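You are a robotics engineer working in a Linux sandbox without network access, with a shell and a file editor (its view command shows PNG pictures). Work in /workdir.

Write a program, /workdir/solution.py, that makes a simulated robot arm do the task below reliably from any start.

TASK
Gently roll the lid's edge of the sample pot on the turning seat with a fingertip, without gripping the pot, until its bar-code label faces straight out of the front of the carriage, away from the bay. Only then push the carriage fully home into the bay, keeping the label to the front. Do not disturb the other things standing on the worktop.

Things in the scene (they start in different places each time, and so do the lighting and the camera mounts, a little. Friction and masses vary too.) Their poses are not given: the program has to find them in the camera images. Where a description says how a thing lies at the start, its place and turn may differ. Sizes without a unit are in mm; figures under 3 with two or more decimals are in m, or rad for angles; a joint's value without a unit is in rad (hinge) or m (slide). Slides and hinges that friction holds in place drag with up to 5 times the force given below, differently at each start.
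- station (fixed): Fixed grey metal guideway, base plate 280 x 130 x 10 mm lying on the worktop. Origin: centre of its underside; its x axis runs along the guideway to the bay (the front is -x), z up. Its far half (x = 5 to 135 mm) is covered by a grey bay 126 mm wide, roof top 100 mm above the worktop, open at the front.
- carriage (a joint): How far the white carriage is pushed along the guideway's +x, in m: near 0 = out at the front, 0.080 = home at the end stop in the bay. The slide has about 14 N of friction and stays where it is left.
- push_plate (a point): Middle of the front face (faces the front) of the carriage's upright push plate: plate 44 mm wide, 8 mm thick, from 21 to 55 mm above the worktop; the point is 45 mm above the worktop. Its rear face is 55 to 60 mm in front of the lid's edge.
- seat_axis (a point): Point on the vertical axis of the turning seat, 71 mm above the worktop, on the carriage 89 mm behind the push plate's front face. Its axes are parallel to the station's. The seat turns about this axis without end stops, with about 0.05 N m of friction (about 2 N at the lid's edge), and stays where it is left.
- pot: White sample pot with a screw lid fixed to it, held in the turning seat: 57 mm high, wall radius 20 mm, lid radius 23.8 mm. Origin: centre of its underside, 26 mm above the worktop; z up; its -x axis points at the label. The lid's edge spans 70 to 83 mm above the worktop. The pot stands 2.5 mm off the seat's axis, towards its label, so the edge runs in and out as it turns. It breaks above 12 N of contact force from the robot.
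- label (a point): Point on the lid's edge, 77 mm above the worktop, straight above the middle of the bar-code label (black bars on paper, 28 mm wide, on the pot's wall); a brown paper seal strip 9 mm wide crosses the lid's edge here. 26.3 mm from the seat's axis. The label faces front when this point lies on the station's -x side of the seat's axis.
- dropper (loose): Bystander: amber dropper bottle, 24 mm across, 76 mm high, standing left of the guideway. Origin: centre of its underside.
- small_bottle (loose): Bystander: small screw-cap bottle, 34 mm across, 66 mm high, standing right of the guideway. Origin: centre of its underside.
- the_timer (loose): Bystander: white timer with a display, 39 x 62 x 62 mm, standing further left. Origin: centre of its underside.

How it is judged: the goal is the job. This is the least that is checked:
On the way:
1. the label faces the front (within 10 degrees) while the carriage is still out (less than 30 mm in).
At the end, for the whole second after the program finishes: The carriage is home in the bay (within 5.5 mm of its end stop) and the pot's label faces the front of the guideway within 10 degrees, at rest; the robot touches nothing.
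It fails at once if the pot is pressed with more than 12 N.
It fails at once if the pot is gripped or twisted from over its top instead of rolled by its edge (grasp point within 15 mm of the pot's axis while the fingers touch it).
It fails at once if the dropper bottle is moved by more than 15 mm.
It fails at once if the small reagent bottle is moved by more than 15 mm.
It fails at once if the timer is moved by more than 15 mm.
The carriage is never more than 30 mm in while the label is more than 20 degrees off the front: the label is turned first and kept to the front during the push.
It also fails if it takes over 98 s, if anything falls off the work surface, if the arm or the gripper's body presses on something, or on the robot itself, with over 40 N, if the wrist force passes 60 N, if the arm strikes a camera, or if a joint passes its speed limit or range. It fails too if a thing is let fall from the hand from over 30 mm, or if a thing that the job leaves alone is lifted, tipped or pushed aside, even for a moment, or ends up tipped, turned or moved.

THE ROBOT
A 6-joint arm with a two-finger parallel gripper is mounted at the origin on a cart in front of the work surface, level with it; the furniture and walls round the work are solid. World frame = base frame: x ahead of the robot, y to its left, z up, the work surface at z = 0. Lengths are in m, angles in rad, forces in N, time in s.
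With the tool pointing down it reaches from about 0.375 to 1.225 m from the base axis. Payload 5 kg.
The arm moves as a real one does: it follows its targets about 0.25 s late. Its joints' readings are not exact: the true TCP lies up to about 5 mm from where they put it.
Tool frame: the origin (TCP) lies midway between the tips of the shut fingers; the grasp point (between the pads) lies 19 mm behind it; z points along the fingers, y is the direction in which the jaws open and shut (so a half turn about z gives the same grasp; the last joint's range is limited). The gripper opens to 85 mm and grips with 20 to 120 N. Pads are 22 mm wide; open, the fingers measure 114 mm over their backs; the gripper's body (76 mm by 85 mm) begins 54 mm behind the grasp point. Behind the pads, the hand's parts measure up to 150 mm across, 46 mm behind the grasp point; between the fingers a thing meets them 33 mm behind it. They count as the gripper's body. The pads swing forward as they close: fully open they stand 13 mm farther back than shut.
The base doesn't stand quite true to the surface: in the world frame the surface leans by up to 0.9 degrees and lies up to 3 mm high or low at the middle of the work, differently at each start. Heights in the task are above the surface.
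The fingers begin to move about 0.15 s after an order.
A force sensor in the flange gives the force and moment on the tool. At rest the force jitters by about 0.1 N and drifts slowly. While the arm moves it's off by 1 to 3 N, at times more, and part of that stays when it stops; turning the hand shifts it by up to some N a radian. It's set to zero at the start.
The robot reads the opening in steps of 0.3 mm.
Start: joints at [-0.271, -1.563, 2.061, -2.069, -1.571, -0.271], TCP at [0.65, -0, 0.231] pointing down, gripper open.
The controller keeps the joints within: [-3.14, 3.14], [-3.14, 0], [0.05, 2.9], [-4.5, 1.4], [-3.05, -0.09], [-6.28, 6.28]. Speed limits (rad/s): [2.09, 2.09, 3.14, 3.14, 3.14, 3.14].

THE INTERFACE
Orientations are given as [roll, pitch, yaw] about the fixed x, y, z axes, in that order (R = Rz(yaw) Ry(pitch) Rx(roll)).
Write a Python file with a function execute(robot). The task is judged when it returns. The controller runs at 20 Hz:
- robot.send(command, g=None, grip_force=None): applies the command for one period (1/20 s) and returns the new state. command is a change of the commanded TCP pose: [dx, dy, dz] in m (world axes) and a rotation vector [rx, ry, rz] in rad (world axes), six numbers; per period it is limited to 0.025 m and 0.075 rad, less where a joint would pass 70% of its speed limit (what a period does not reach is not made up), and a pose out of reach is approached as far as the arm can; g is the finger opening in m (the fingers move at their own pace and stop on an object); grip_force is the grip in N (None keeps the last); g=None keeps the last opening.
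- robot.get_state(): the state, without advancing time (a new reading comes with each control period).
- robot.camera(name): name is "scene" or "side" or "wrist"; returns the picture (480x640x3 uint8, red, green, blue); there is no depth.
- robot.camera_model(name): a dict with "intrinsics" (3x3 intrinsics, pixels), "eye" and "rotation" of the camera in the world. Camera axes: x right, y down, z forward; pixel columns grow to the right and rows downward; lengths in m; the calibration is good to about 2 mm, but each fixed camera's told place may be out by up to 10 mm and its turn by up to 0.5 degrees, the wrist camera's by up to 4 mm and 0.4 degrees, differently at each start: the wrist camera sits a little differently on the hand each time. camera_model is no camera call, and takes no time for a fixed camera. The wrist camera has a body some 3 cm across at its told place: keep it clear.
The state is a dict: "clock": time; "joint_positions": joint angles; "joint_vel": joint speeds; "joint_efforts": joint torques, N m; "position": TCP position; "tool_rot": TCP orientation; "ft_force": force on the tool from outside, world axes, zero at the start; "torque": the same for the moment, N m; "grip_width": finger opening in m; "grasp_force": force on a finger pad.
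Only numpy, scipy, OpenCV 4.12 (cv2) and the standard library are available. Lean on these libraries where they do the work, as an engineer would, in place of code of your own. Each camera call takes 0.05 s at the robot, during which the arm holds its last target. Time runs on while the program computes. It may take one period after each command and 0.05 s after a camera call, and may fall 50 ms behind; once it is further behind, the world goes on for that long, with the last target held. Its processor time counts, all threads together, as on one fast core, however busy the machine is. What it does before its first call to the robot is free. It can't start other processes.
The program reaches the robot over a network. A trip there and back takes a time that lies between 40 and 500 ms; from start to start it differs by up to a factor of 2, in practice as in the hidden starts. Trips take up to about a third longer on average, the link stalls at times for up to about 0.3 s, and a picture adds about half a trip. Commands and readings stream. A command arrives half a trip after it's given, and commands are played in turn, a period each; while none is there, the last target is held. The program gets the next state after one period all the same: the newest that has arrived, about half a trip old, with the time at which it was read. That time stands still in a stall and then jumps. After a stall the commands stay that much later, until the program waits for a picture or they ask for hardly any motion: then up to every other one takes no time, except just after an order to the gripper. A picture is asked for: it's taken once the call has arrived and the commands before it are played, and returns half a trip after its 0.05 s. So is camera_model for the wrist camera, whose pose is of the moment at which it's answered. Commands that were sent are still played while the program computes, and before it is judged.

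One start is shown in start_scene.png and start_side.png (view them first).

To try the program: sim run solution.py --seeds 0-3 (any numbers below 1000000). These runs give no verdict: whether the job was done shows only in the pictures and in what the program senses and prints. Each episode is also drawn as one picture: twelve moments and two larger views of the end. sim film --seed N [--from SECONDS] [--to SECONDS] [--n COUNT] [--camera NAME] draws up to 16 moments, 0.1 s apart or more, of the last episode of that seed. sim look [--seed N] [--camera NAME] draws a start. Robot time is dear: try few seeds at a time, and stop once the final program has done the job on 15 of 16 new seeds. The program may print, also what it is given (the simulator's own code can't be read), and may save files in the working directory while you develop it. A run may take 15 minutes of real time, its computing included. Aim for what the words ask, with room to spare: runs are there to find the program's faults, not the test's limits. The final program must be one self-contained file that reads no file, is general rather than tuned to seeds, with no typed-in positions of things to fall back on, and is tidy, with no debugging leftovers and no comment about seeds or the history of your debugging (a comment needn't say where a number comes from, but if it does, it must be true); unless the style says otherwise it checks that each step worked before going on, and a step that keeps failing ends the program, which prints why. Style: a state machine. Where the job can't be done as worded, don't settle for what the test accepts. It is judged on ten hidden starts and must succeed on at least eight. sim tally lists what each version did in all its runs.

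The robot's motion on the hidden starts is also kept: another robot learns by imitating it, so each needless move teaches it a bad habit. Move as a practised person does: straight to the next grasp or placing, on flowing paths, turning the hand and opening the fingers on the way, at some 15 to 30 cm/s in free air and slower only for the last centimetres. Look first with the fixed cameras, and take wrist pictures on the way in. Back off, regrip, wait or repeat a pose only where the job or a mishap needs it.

View /workdir/start_scene.png

View /workdir/start_side.png

```bash
cd /workdir; ls -la; sim --help; nproc; python3 -c "import cv2,scipy,sys;print(cv2.__version__,scipy.__version__,sys.version)"; pip list 2>/dev/null
```

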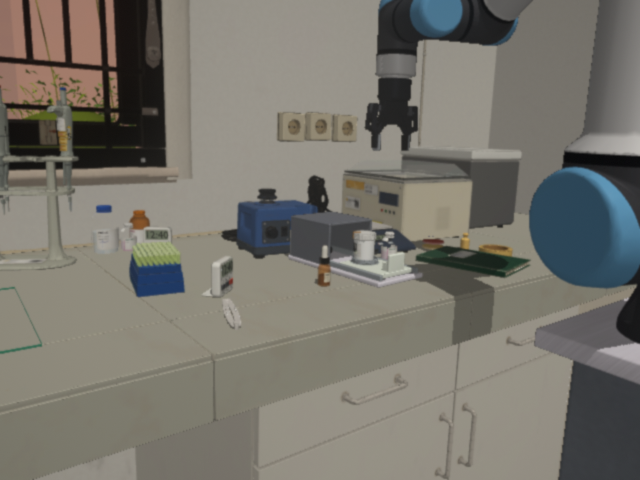

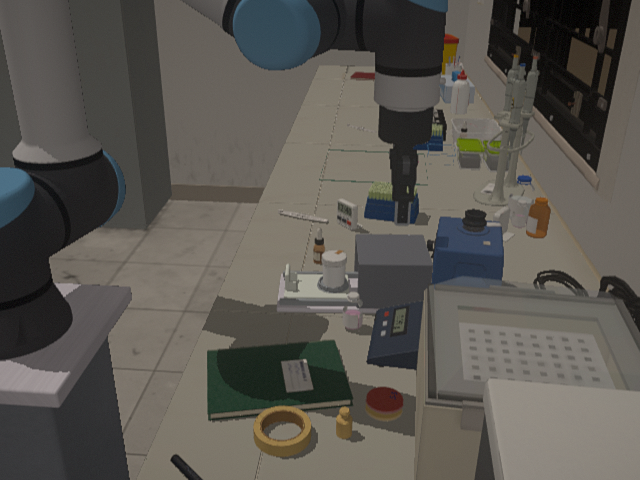

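```text
total 704
drwxr-xr-x  3 agent agent   4096 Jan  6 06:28 .
drwxr-xr-x 23 root  root    4096 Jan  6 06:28 ..
drwxr-xr-x  2 agent agent   4096 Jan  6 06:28 pics
-rw-r--r--  1 agent agent 291312 Jan  1  1970 start_scene.png
-rw-r--r--  1 agent agent 409945 Jan  1  1970 start_side.png
usage: sim [-h] {run,look,film,tally} ...

positional arguments:
  {run,look,film,tally}

options:
  -h, --help            show this help message and exit
4
4.12.0 1.16.1 3.13.15 (main, Aug  5 2026, 12:25:43) [GCC 15.3.0]
```

```bash
cd /workdir; for c in run look film tally; do sim $c --help; done; ls pics; sim look --seed 0 --camera wrist; sim look --seed 1
```

```text
usage: sim run [-h] [--seeds SEEDS] [--film] program

positional arguments:
  program

options:
  -h, --help     show this help message and exit
  --seeds SEEDS
  --film
usage: sim look [-h] [--seed SEED] [--camera CAMERA]

options:
  -h, --help       show this help message and exit
  --seed SEED
  --camera CAMERA
usage: sim film [-h] [--seed SEED] [--from START] [--to STOP] [--n N]
                [--camera CAMERA]

options:
  -h, --help       show this help message and exit
  --seed SEED
  --from START
  --to STOP
  --n N
  --camera CAMERA
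usage: sim tally [-h] [program]

positional arguments:
  program

options:
  -h, --help  show this help message and exit
picture: /workdir/pics/look_1.png
picture: /workdir/pics/look_2.png
```

View /workdir/pics/look_1.png

View /workdir/pics/look_2.png

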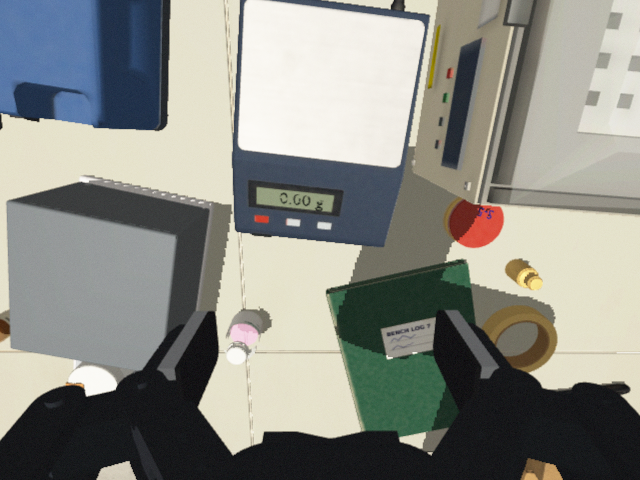

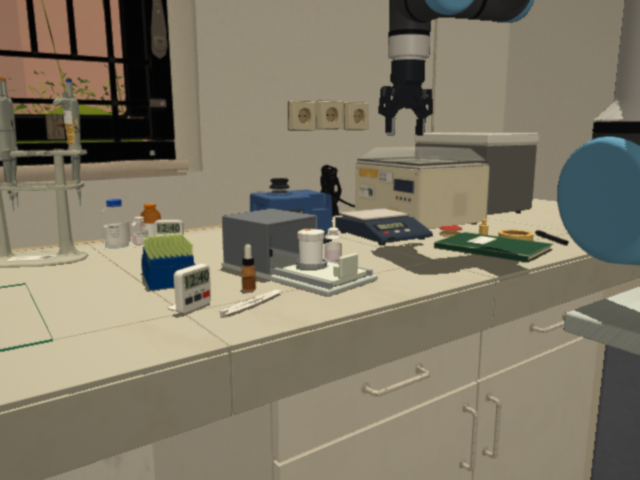

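```bash
cd /workdir; mkdir -p data; cat > probe.py <<'E'
import numpy as np, cv2, pickle, time, os
def execute(robot):
    d={}
    d['s']=robot.get_state()
    for n in ['scene','side','wrist']:
        d[n]=robot.camera(n); d[n+'_m']=robot.camera_model(n)
        print(n, d[n+'_m'], robot.get_state()['clock'])
    print(d['s'])
    k=len(os.listdir('data'))
    pickle.dump(d,open('data/p%d_%d.pkl'%(k,os.getpid()),'wb'))
E
time sim run probe.py --seeds 0-1; ls data pics
```

```text
seed 0: ran (1.87 s)
  peaks (forces smoothed over 0.04 s; joint_speed as a share of its limit): {'wrist_N': 0.02, 'joint_speed': 0.0}
  printed:
    scene {'intrinsics': array([[539.52058068,   0.        , 322.60370237],
           [  0.        , 539.52058068, 238.35461167],
           [  0.        ,   0.        ,   1.        ]]), 'eye': array([-0.26388632,  0.85158506,  0.26760757]), 'rotation': array([-1.77978622,  0.03466632, -2.22814335])} 0.125
    side {'intrinsics': array([[635.91950385,   0.        , 317.49143312],
           [  0.        , 635.91950385, 231.98361667],
           [  0.        ,   0.        ,   1.        ]]), 'eye': array([ 0.56288633, -0.89357983,  0.59282529]), 'rotation': array([-1.97377143,  0.0235324 ,  0.05671429])} 0.2667
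    wrist {'intrinsics': array([[370.76282836,   0.        , 321.1566044 ],
           [  0.        , 370.76282836, 236.83059474],
           [  0.        ,   0.        ,   1.        ]]), 'eye': array([ 7.26755913e-01, -4.37769244e-04,  3.74724545e-01]), 'rotation': array([ 2.83717770e+00,  5.94926967e-04, -1.56928024e+00])} 0.525
    {'clock': 0.0, 'joint_positions': array([-0.27102381, -1.56331322,  2.06124565, -2.0687909 , -1.57079938,
           -0.271062  ]), 'joint_vel': array([ 1.06708797e-03, -6.86338496e-04, -2.40143413e-03, -6.77742130e-04,
           -2.34524948e-03,  3.62740355e-06]), 'joint_efforts': array([-4.20128133e-01, -4.22041657e+01, -4.14204220e+01, -4.11782765e+00,
           -1.19257892e-02,  2.60153453e-03]), 'position': array([ 6.49991862e-01, -1.60022615e-05,  2.31324954e-01]), 'tool_rot': array([ 3.14157307e+00, -5.90544282e-05,  3.81882565e-05]), 'ft_force': array([0., 0., 0.]), 'torque': array([-5.82390398e-05, -8.19441896e-04,  4.95688925e-04]), 'grasp_force': 0.0, 'grip_width': 0.08549999999999999}
seed 1: ran (1.8 s)
  peaks (forces smoothed over 0.04 s; joint_speed as a share of its limit): {'wrist_N': 0.03, 'joint_speed': 0.0}
  printed:
    scene {'intrinsics': array([[539.52058068,   0.        , 322.60370237],
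           [  0.        , 539.52058068, 238.35461167],
           [  0.        ,   0.        ,   1.        ]]), 'eye': array([-0.2427847 ,  0.8735683 ,  0.26764951]), 'rotation': array([-1.78755780e+00, -1.04310042e-03, -2.19308891e+00])} 0.1083
    side {'intrinsics': array([[635.91950385,   0.        , 317.49143312],
           [  0.        , 635.91950385, 231.98361667],
           [  0.        ,   0.        ,   1.        ]]), 'eye': array([ 0.58818078, -0.8834988 ,  0.62363583]), 'rotation': array([-2.01716858,  0.02465049,  0.07312105])} 0.25
    wrist {'intrinsics': array([[370.76282836,   0.        , 321.1566044 ],
           [  0.        , 370.76282836, 236.83059474],
           [  0.        ,   0.        ,   1.        ]]), 'eye': array([ 7.26755507e-01, -4.40858812e-04,  3.74721378e-01]), 'rotation': array([ 2.83717760e+00,  5.94945267e-04, -1.56928026e+00])} 0.475
    {'clock': 0.0, 'joint_positions': array([-0.27099497, -1.56328662,  2.06120512, -2.06881963, -1.57079125,
           -0.2709856 ]), 'joint_vel': array([-0.00019435,  0.00063064, -0.00151285, -0.0004691 ,  0.00287488,
            0.00163551]), 'joint_efforts': array([-2.20406409e-01, -4.15179559e+01, -4.16255536e+01, -4.13566582e+00,
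            2.01649606e-02,  6.27965417e-03]), 'position': array([ 6.50023784e-01, -3.67295275e-06,  2.31336943e-01]), 'tool_rot': array([ 3.14156949e+00, -1.02344849e-04, -9.36264094e-06]), 'ft_force': array([0., 0., 0.]), 'torque': array([0.0094978 , 0.0063315 , 0.00357887]), 'grasp_force': 0.0, 'grip_width': 0.08549999999999999}
2 run
data:
p0_911.pkl
p1_912.pkl

pics:
look_1.png
look_2.png

real	0m3.294s
user	0m0.024s
sys	0m0.004s
```

```bash
cd /workdir; for s in 2 3 4 5 6 7; do sim look --seed $s --camera side; done; sim look --seed 0 --camera side; sim look --seed 1 --camera side; ls pics
python3 -c "
import cv2,numpy as np
ims=[cv2.resize(cv2.imread('pics/look_%d.png'%i)[170:390,220:500],None,fx=2,fy=2,interpolation=cv2.INTER_CUBIC) for i in range(3,11)]
cv2.imwrite('m.png',np.vstack([np.hstack(ims[:3]),np.hstack(ims[3:6]),np.hstack(ims[6:]+[ims[0]*0])]))"
```

View /workdir/m.png

```text
picture: /workdir/pics/look_3.png
picture: /workdir/pics/look_4.png
picture: /workdir/pics/look_5.png
picture: /workdir/pics/look_6.png
picture: /workdir/pics/look_7.png
picture: /workdir/pics/look_8.png
picture: /workdir/pics/look_9.png
picture: /workdir/pics/look_10.png
look_1.png
look_10.png
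look_2.png
look_3.png
look_4.png
look_5.png
look_6.png
look_7.png
look_8.png
look_9.png
```

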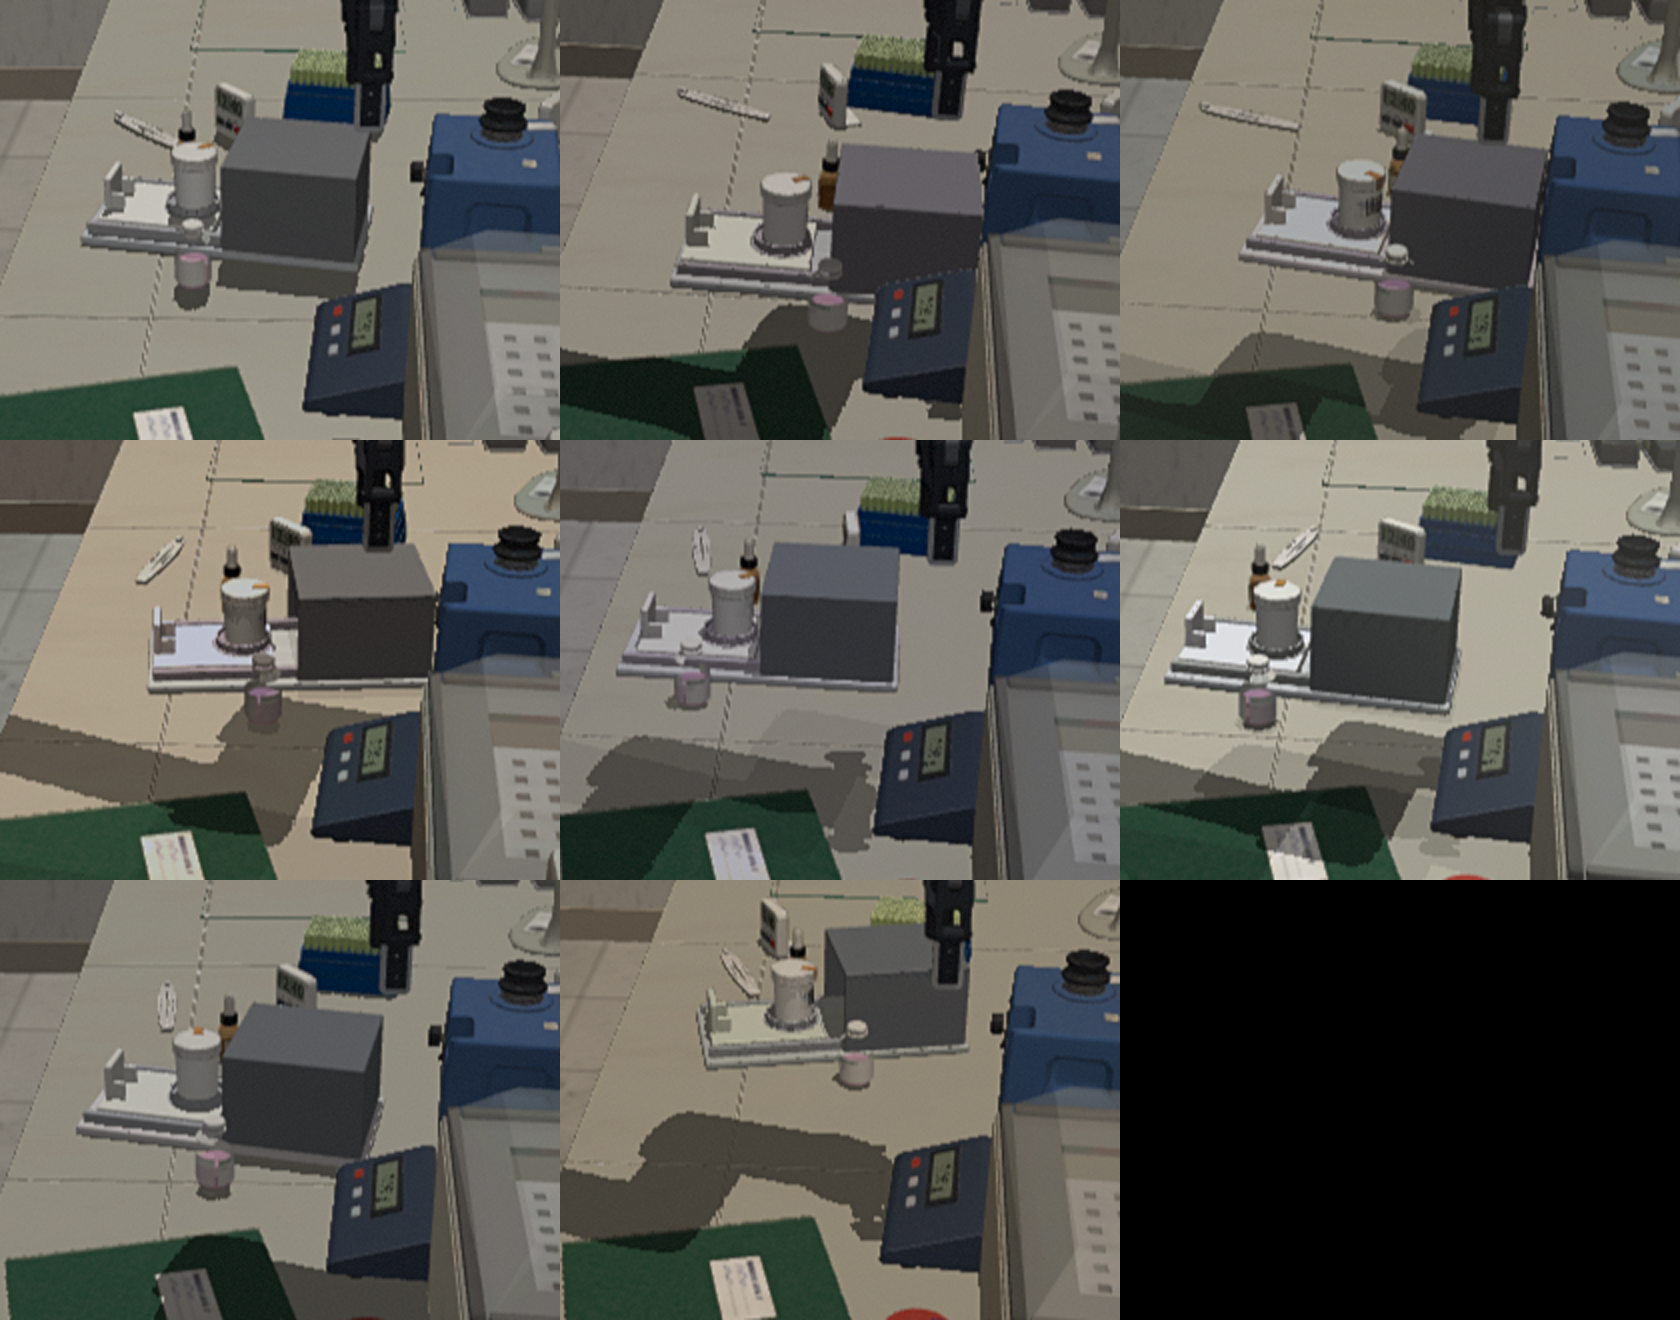

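```bash
cd /workdir; cat > coarse.py <<'E'
import numpy as np, cv2
from scipy.spatial.transform import Rotation as Rot
class View:
    def __init__(s,img,K,eye,R):
        s.img=img;s.K=K;s.eye=np.array(eye);s.R=R
        f=cv2.GaussianBlur(np.log(img.astype(np.float32)+20),(0,0),1.5)
        s.gx=cv2.Sobel(f,cv2.CV_32F,1,0)/8; s.gy=cv2.Sobel(f,cv2.CV_32F,0,1)/8
        s.f=f
    def project(s,P):
        c=(P-s.eye)@s.R
        return c[...,:2]/c[...,2:]*s.K[0,0]+s.K[:2,2]
    def back(s,uv,z):
        uv=np.atleast_2d(uv).astype(float)
        d=np.c_[(uv-s.K[:2,2])/s.K[0,0],np.ones(len(uv))]@s.R.T
        return s.eye+d*((z-s.eye[2])/d[:,2])[:,None]
def mk(d,n):
    m=d[n+'_m'];return View(d[n],m['intrinsics'],m['eye'],Rot.from_euler('xyz',m['rotation']).as_matrix())
def top(v,z,x0,x1,y0,y1,res):
    X,Y=np.meshgrid(np.arange(x0,x1,res),np.arange(y1,y0,-res))
    uv=v.project(np.dstack([X,Y,X*0+z])).astype(np.float32)
    return cv2.remap(v.img,uv[...,0],uv[...,1],cv2.INTER_CUBIC)
if __name__=='__main__':
    import pickle,glob
    rows=[]
    for f in sorted(glob.glob('data/p*')):
        d=pickle.load(open(f,'rb'))
        rows.append(np.hstack([top(mk(d,n),.1,.4,.85,-.15,.3,.001) for n in ['scene','side','wrist']]))
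    cv2.imwrite('m.png',np.vstack(rows)[...,::-1])
E
python3 coarse.py
```

View /workdir/m.png

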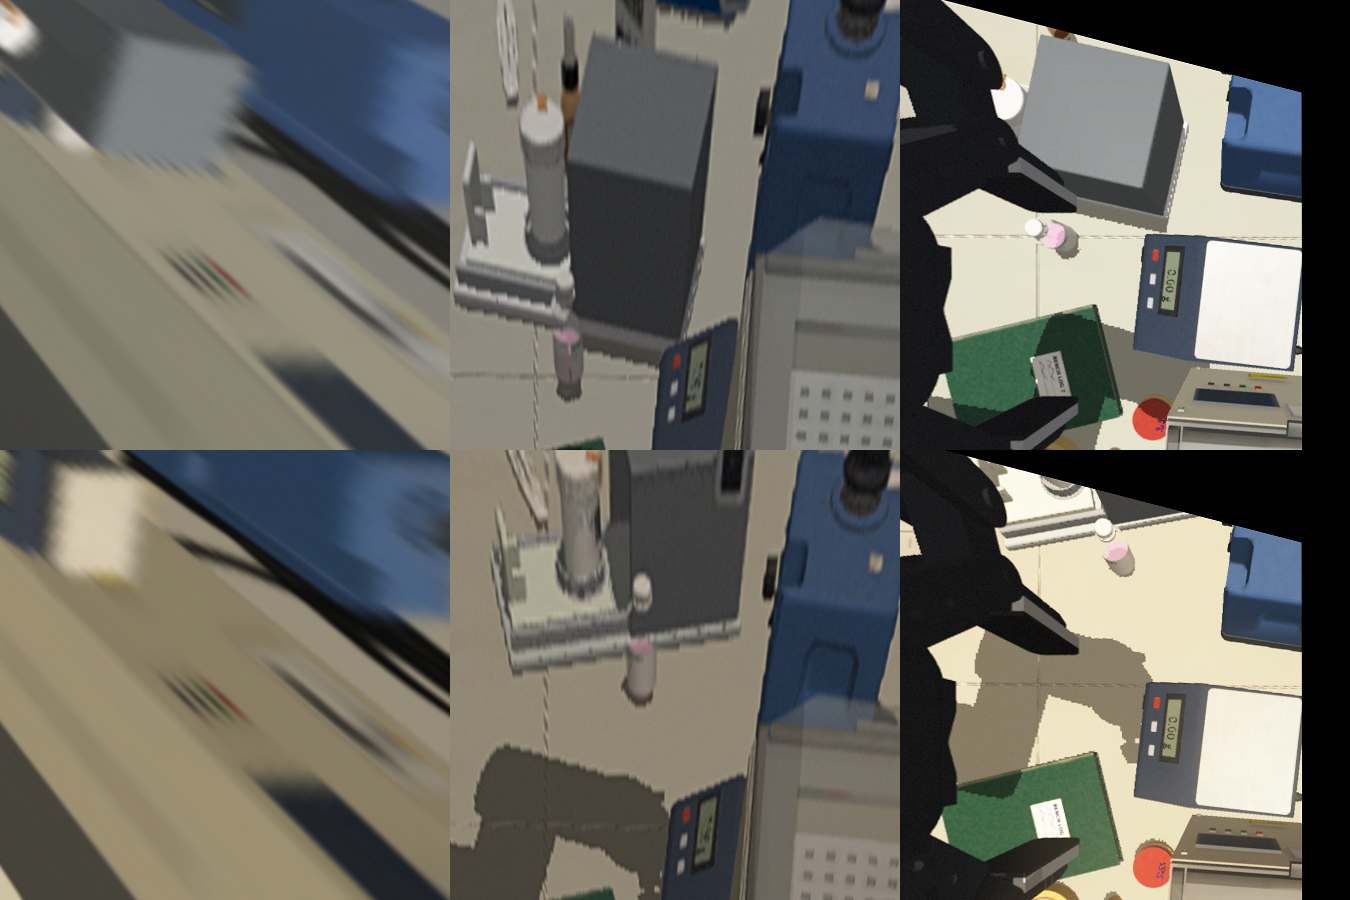

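```bash
cd /workdir; sim run probe.py --seeds 2-7 | grep -E "seed|} 0"; cat >> coarse.py <<'E'
E
cat > c2.py <<'E'
from coarse import *
import pickle,glob,time
X0,X1,W,H=.005,.135,.063,.1
def edges(eye_local,n):
    """visible edges of the bay and base plate"""
    s=np.sign(eye_local[1])
    E=[((X0,-W,H),(X1,-W,H)),((X0,W,H),(X1,W,H)),((X0,-W,H),(X0,W,H)),((X1,-W,H),(X1,W,H)),
       ((X0,s*W,.015),(X0,s*W,H)),((X1,s*W,.015),(X1,s*W,H)),((X0,s*W,.01),(X1,s*W,.01)),
       ((-.14,s*.065,0.005),(0,s*.065,0.005)),((-.14,-.065,0.005),(-.14,.065,0.005))]
    E=np.array(E);t=(np.arange(n)+.5)/n
    P=E[:,None,0]+t[None,:,None]*(E[:,None,1]-E[:,None,0])
    return P,E
def score(views,poses,n):
    tot=0
    c,s=np.cos(poses[:,2,None,None]),np.sin(poses[:,2,None,None])
    for v in views:
        P,E=edges([0,v.eye[1]],n)
        Pw=np.stack([poses[:,0,None,None]+c*P[...,0]-s*P[...,1],poses[:,1,None,None]+s*P[...,0]+c*P[...,1],np.broadcast_to(P[...,2],(len(poses),)+P.shape[:2])],-1)
        uv=v.project(Pw).astype(np.float32)
        d=uv[:,:,-1]-uv[:,:,0]; d/=np.linalg.norm(d,axis=-1,keepdims=True)
        g=cv2.remap(v.g,uv.reshape(len(poses),-1,2),None,cv2.INTER_LINEAR).reshape(uv.shape)
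        across=np.abs(g[...,0]*d[...,1,None]-g[...,1]*d[...,0,None]); along=np.abs(g[...,0]*d[...,0,None]+g[...,1]*d[...,1,None])
        tot=tot+(across-along).mean((1,2))
    return tot
def prep(v,sig):
    f=cv2.GaussianBlur(np.log(cv2.cvtColor(v.img,cv2.COLOR_RGB2GRAY).astype(np.float32)+20),(0,0),sig)
    g=np.dstack([cv2.Sobel(f,cv2.CV_32F,1,0),cv2.Sobel(f,cv2.CV_32F,0,1)])/8*sig
    v.g=(g/(np.linalg.norm(g,axis=2,keepdims=True)+.03)).astype(np.float32)
def grid(*a): return np.stack(np.meshgrid(*a,indexing='ij'),-1).reshape(-1,len(a))
rows=[]
for f in sorted(glob.glob('data/p*')):
    d=pickle.load(open(f,'rb')); t=time.process_time()
    vs=[mk(d,n) for n in ['scene','side']]
    for v in vs: prep(v,2.5)
    G=grid(np.arange(.4,.85,.01),np.arange(-.4,.55,.01),np.radians(np.arange(-24,25,8)))
    sc=score(vs,G,4)
    o=np.argsort(-sc); best=G[o[0]]
    far=np.linalg.norm(G[:,:2]-best[:2],axis=1)>.04
    out=[best.round(3),sc[o[0]].round(2),sc[far].max().round(2)]
    ps=[]
    for v in vs:
        prep(v,1.2)
        G2=best+grid(np.arange(-.018,.019,.002),np.arange(-.018,.019,.002),np.radians(np.arange(-8,9,2)))
        s2=score([v],G2,8); ps.append(G2[s2.argmax()]); out+=[ps[-1].round(3),s2.max().round(2)]
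    print(*out,time.process_time()-t)
    ims=[]
    for v,p in zip(vs,ps):
        im=cv2.resize(v.img,None,fx=2,fy=2);P,E=edges([0,v.eye[1]],2)
        uv=v.project(E@Rot.from_euler('z',p[2]).as_matrix().T+[p[0],p[1],0])*2+.5
        for a,b in uv: cv2.line(im,tuple(a.astype(int)),tuple(b.astype(int)),(255,0,0))
        c=uv.mean((0,1)).astype(int); ims.append(im[c[1]-130:c[1]+130,c[0]-200:c[0]+200])
    rows.append(np.hstack(ims))
cv2.imwrite('m.png',np.hstack([np.vstack(rows[:4]),np.vstack(rows[4:8])])[...,::-1])
E
python3 c2.py
```

View /workdir/m.png

```text
seed 2: ran (1.89 s)
           [  0.        ,   0.        ,   1.        ]]), 'eye': array([-0.27060504,  0.85395299,  0.26788319]), 'rotation': array([-1.78938814,  0.01047548, -2.20706367])} 0.2167
           [  0.        ,   0.        ,   1.        ]]), 'eye': array([ 0.58499438, -0.89298132,  0.6068132 ]), 'rotation': array([-1.96982704,  0.00941007,  0.06201851])} 0.3667
           [  0.        ,   0.        ,   1.        ]]), 'eye': array([ 7.26760567e-01, -4.44862186e-04,  3.74717816e-01]), 'rotation': array([ 2.83717770e+00,  5.94895193e-04, -1.56928021e+00])} 0.5667
seed 3: ran (1.82 s)
           [  0.        ,   0.        ,   1.        ]]), 'eye': array([-0.26296179,  0.86816633,  0.25821875]), 'rotation': array([-1.75958337, -0.01227082, -2.18954874])} 0.1167
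           [  0.        ,   0.        ,   1.        ]]), 'eye': array([ 0.5531283 , -0.88991911,  0.61051307]), 'rotation': array([-2.00085823, -0.04126838,  0.06098922])} 0.2917
           [  0.        ,   0.        ,   1.        ]]), 'eye': array([ 7.26756790e-01, -4.39769526e-04,  3.74722497e-01]), 'rotation': array([ 2.83717770e+00,  5.94958536e-04, -1.56928010e+00])} 0.4917
seed 4: ran (1.99 s)
           [  0.        ,   0.        ,   1.        ]]), 'eye': array([-0.25042911,  0.87966549,  0.29236363]), 'rotation': array([-1.80512211, -0.01621636, -2.21045557])} 0.15
           [  0.        ,   0.        ,   1.        ]]), 'eye': array([ 0.57480101, -0.88245591,  0.630051  ]), 'rotation': array([-1.99767079, -0.00960574,  0.06911376])} 0.3417
           [  0.        ,   0.        ,   1.        ]]), 'eye': array([ 7.26753934e-01, -4.40783434e-04,  3.74721328e-01]), 'rotation': array([ 2.83717780e+00,  5.95040277e-04, -1.56928019e+00])} 0.625
seed 5: ran (1.98 s)
           [  0.        ,   0.        ,   1.        ]]), 'eye': array([-0.25507196,  0.8806007 ,  0.2664955 ]), 'rotation': array([-1.75128267,  0.02022369, -2.193137  ])} 0.1
           [  0.        ,   0.        ,   1.        ]]), 'eye': array([ 0.5893483 , -0.90237726,  0.59546864]), 'rotation': array([-1.96835678,  0.01681382,  0.0814488 ])} 0.4667
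           [  0.        ,   0.        ,   1.        ]]), 'eye': array([ 7.26760832e-01, -4.42935406e-04,  3.74719813e-01]), 'rotation': array([ 2.83717778e+00,  5.94866569e-04, -1.56928040e+00])} 0.6583
seed 6: ran (2.01 s)
           [  0.        ,   0.        ,   1.        ]]), 'eye': array([-0.24216088,  0.88428009,  0.29678167]), 'rotation': array([-1.78369761,  0.01915561, -2.21432919])} 0.15
           [  0.        ,   0.        ,   1.        ]]), 'eye': array([ 0.57065345, -0.89153126,  0.62607904]), 'rotation': array([-1.99436322,  0.0021838 ,  0.05980916])} 0.375
           [  0.        ,   0.        ,   1.        ]]), 'eye': array([ 7.26755407e-01, -4.40374683e-04,  3.74721910e-01]), 'rotation': array([ 2.83717772e+00,  5.94965967e-04, -1.56928024e+00])} 0.6583
seed 7: ran (1.81 s)
           [  0.        ,   0.        ,   1.        ]]), 'eye': array([-0.28076092,  0.8606454 ,  0.25732457]), 'rotation': array([-1.7436172 ,  0.02705765, -2.20150503])} 0.1083
           [  0.        ,   0.        ,   1.        ]]), 'eye': array([ 0.55939775, -0.9125729 ,  0.58391815]), 'rotation': array([-1.95959809, -0.0272339 ,  0.07547959])} 0.2667
           [  0.        ,   0.        ,   1.        ]]), 'eye': array([ 7.26752019e-01, -4.42796893e-04,  3.74719080e-01]), 'rotation': array([ 2.83717760e+00,  5.95013699e-04, -1.56928025e+00])} 0.4833
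[ 0.52  0.2  -0.14] 0.83 0.67 [ 0.522  0.194 -0.175] 0.47 [ 0.526  0.208 -0.244] 0.54 0.32027898500000007
[0.54 0.37 0.14] 0.71 0.58 [0.528 0.374 0.175] 0.59 [0.552 0.354 0.07 ] 0.34 0.17239550799999992
[ 0.73  0.25 -0.14] 0.78 0.67 [ 0.744  0.234 -0.14 ] 0.41 [ 0.73   0.254 -0.14 ] 0.4 0.17127680200000017
[ 0.73  0.24 -0.14] 0.8 0.79 [ 0.73   0.238 -0.105] 0.29 [ 0.728  0.246 -0.105] 0.34 0.18346251400000013
[0.57 0.27 0.14] 0.94 0.83 [0.578 0.264 0.035] 0.61 [0.578 0.262 0.07 ] 0.58 0.17883555600000012
[ 0.58  0.2  -0.14] 0.8 0.72 [ 0.588  0.218 -0.175] 0.52 [ 0.586  0.212 -0.209] 0.5 0.181385597
[0.51 0.26 0.  ] 0.91 0.72 [0.528 0.244 0.   ] 0.56 [ 0.508  0.272 -0.07 ] 0.6 0.17273321500000027
[ 0.49  0.22 -0.14] 0.83 0.76 [ 0.474  0.23  -0.14 ] 0.46 [ 0.49   0.226 -0.07 ] 0.57 0.17602888699999975
```

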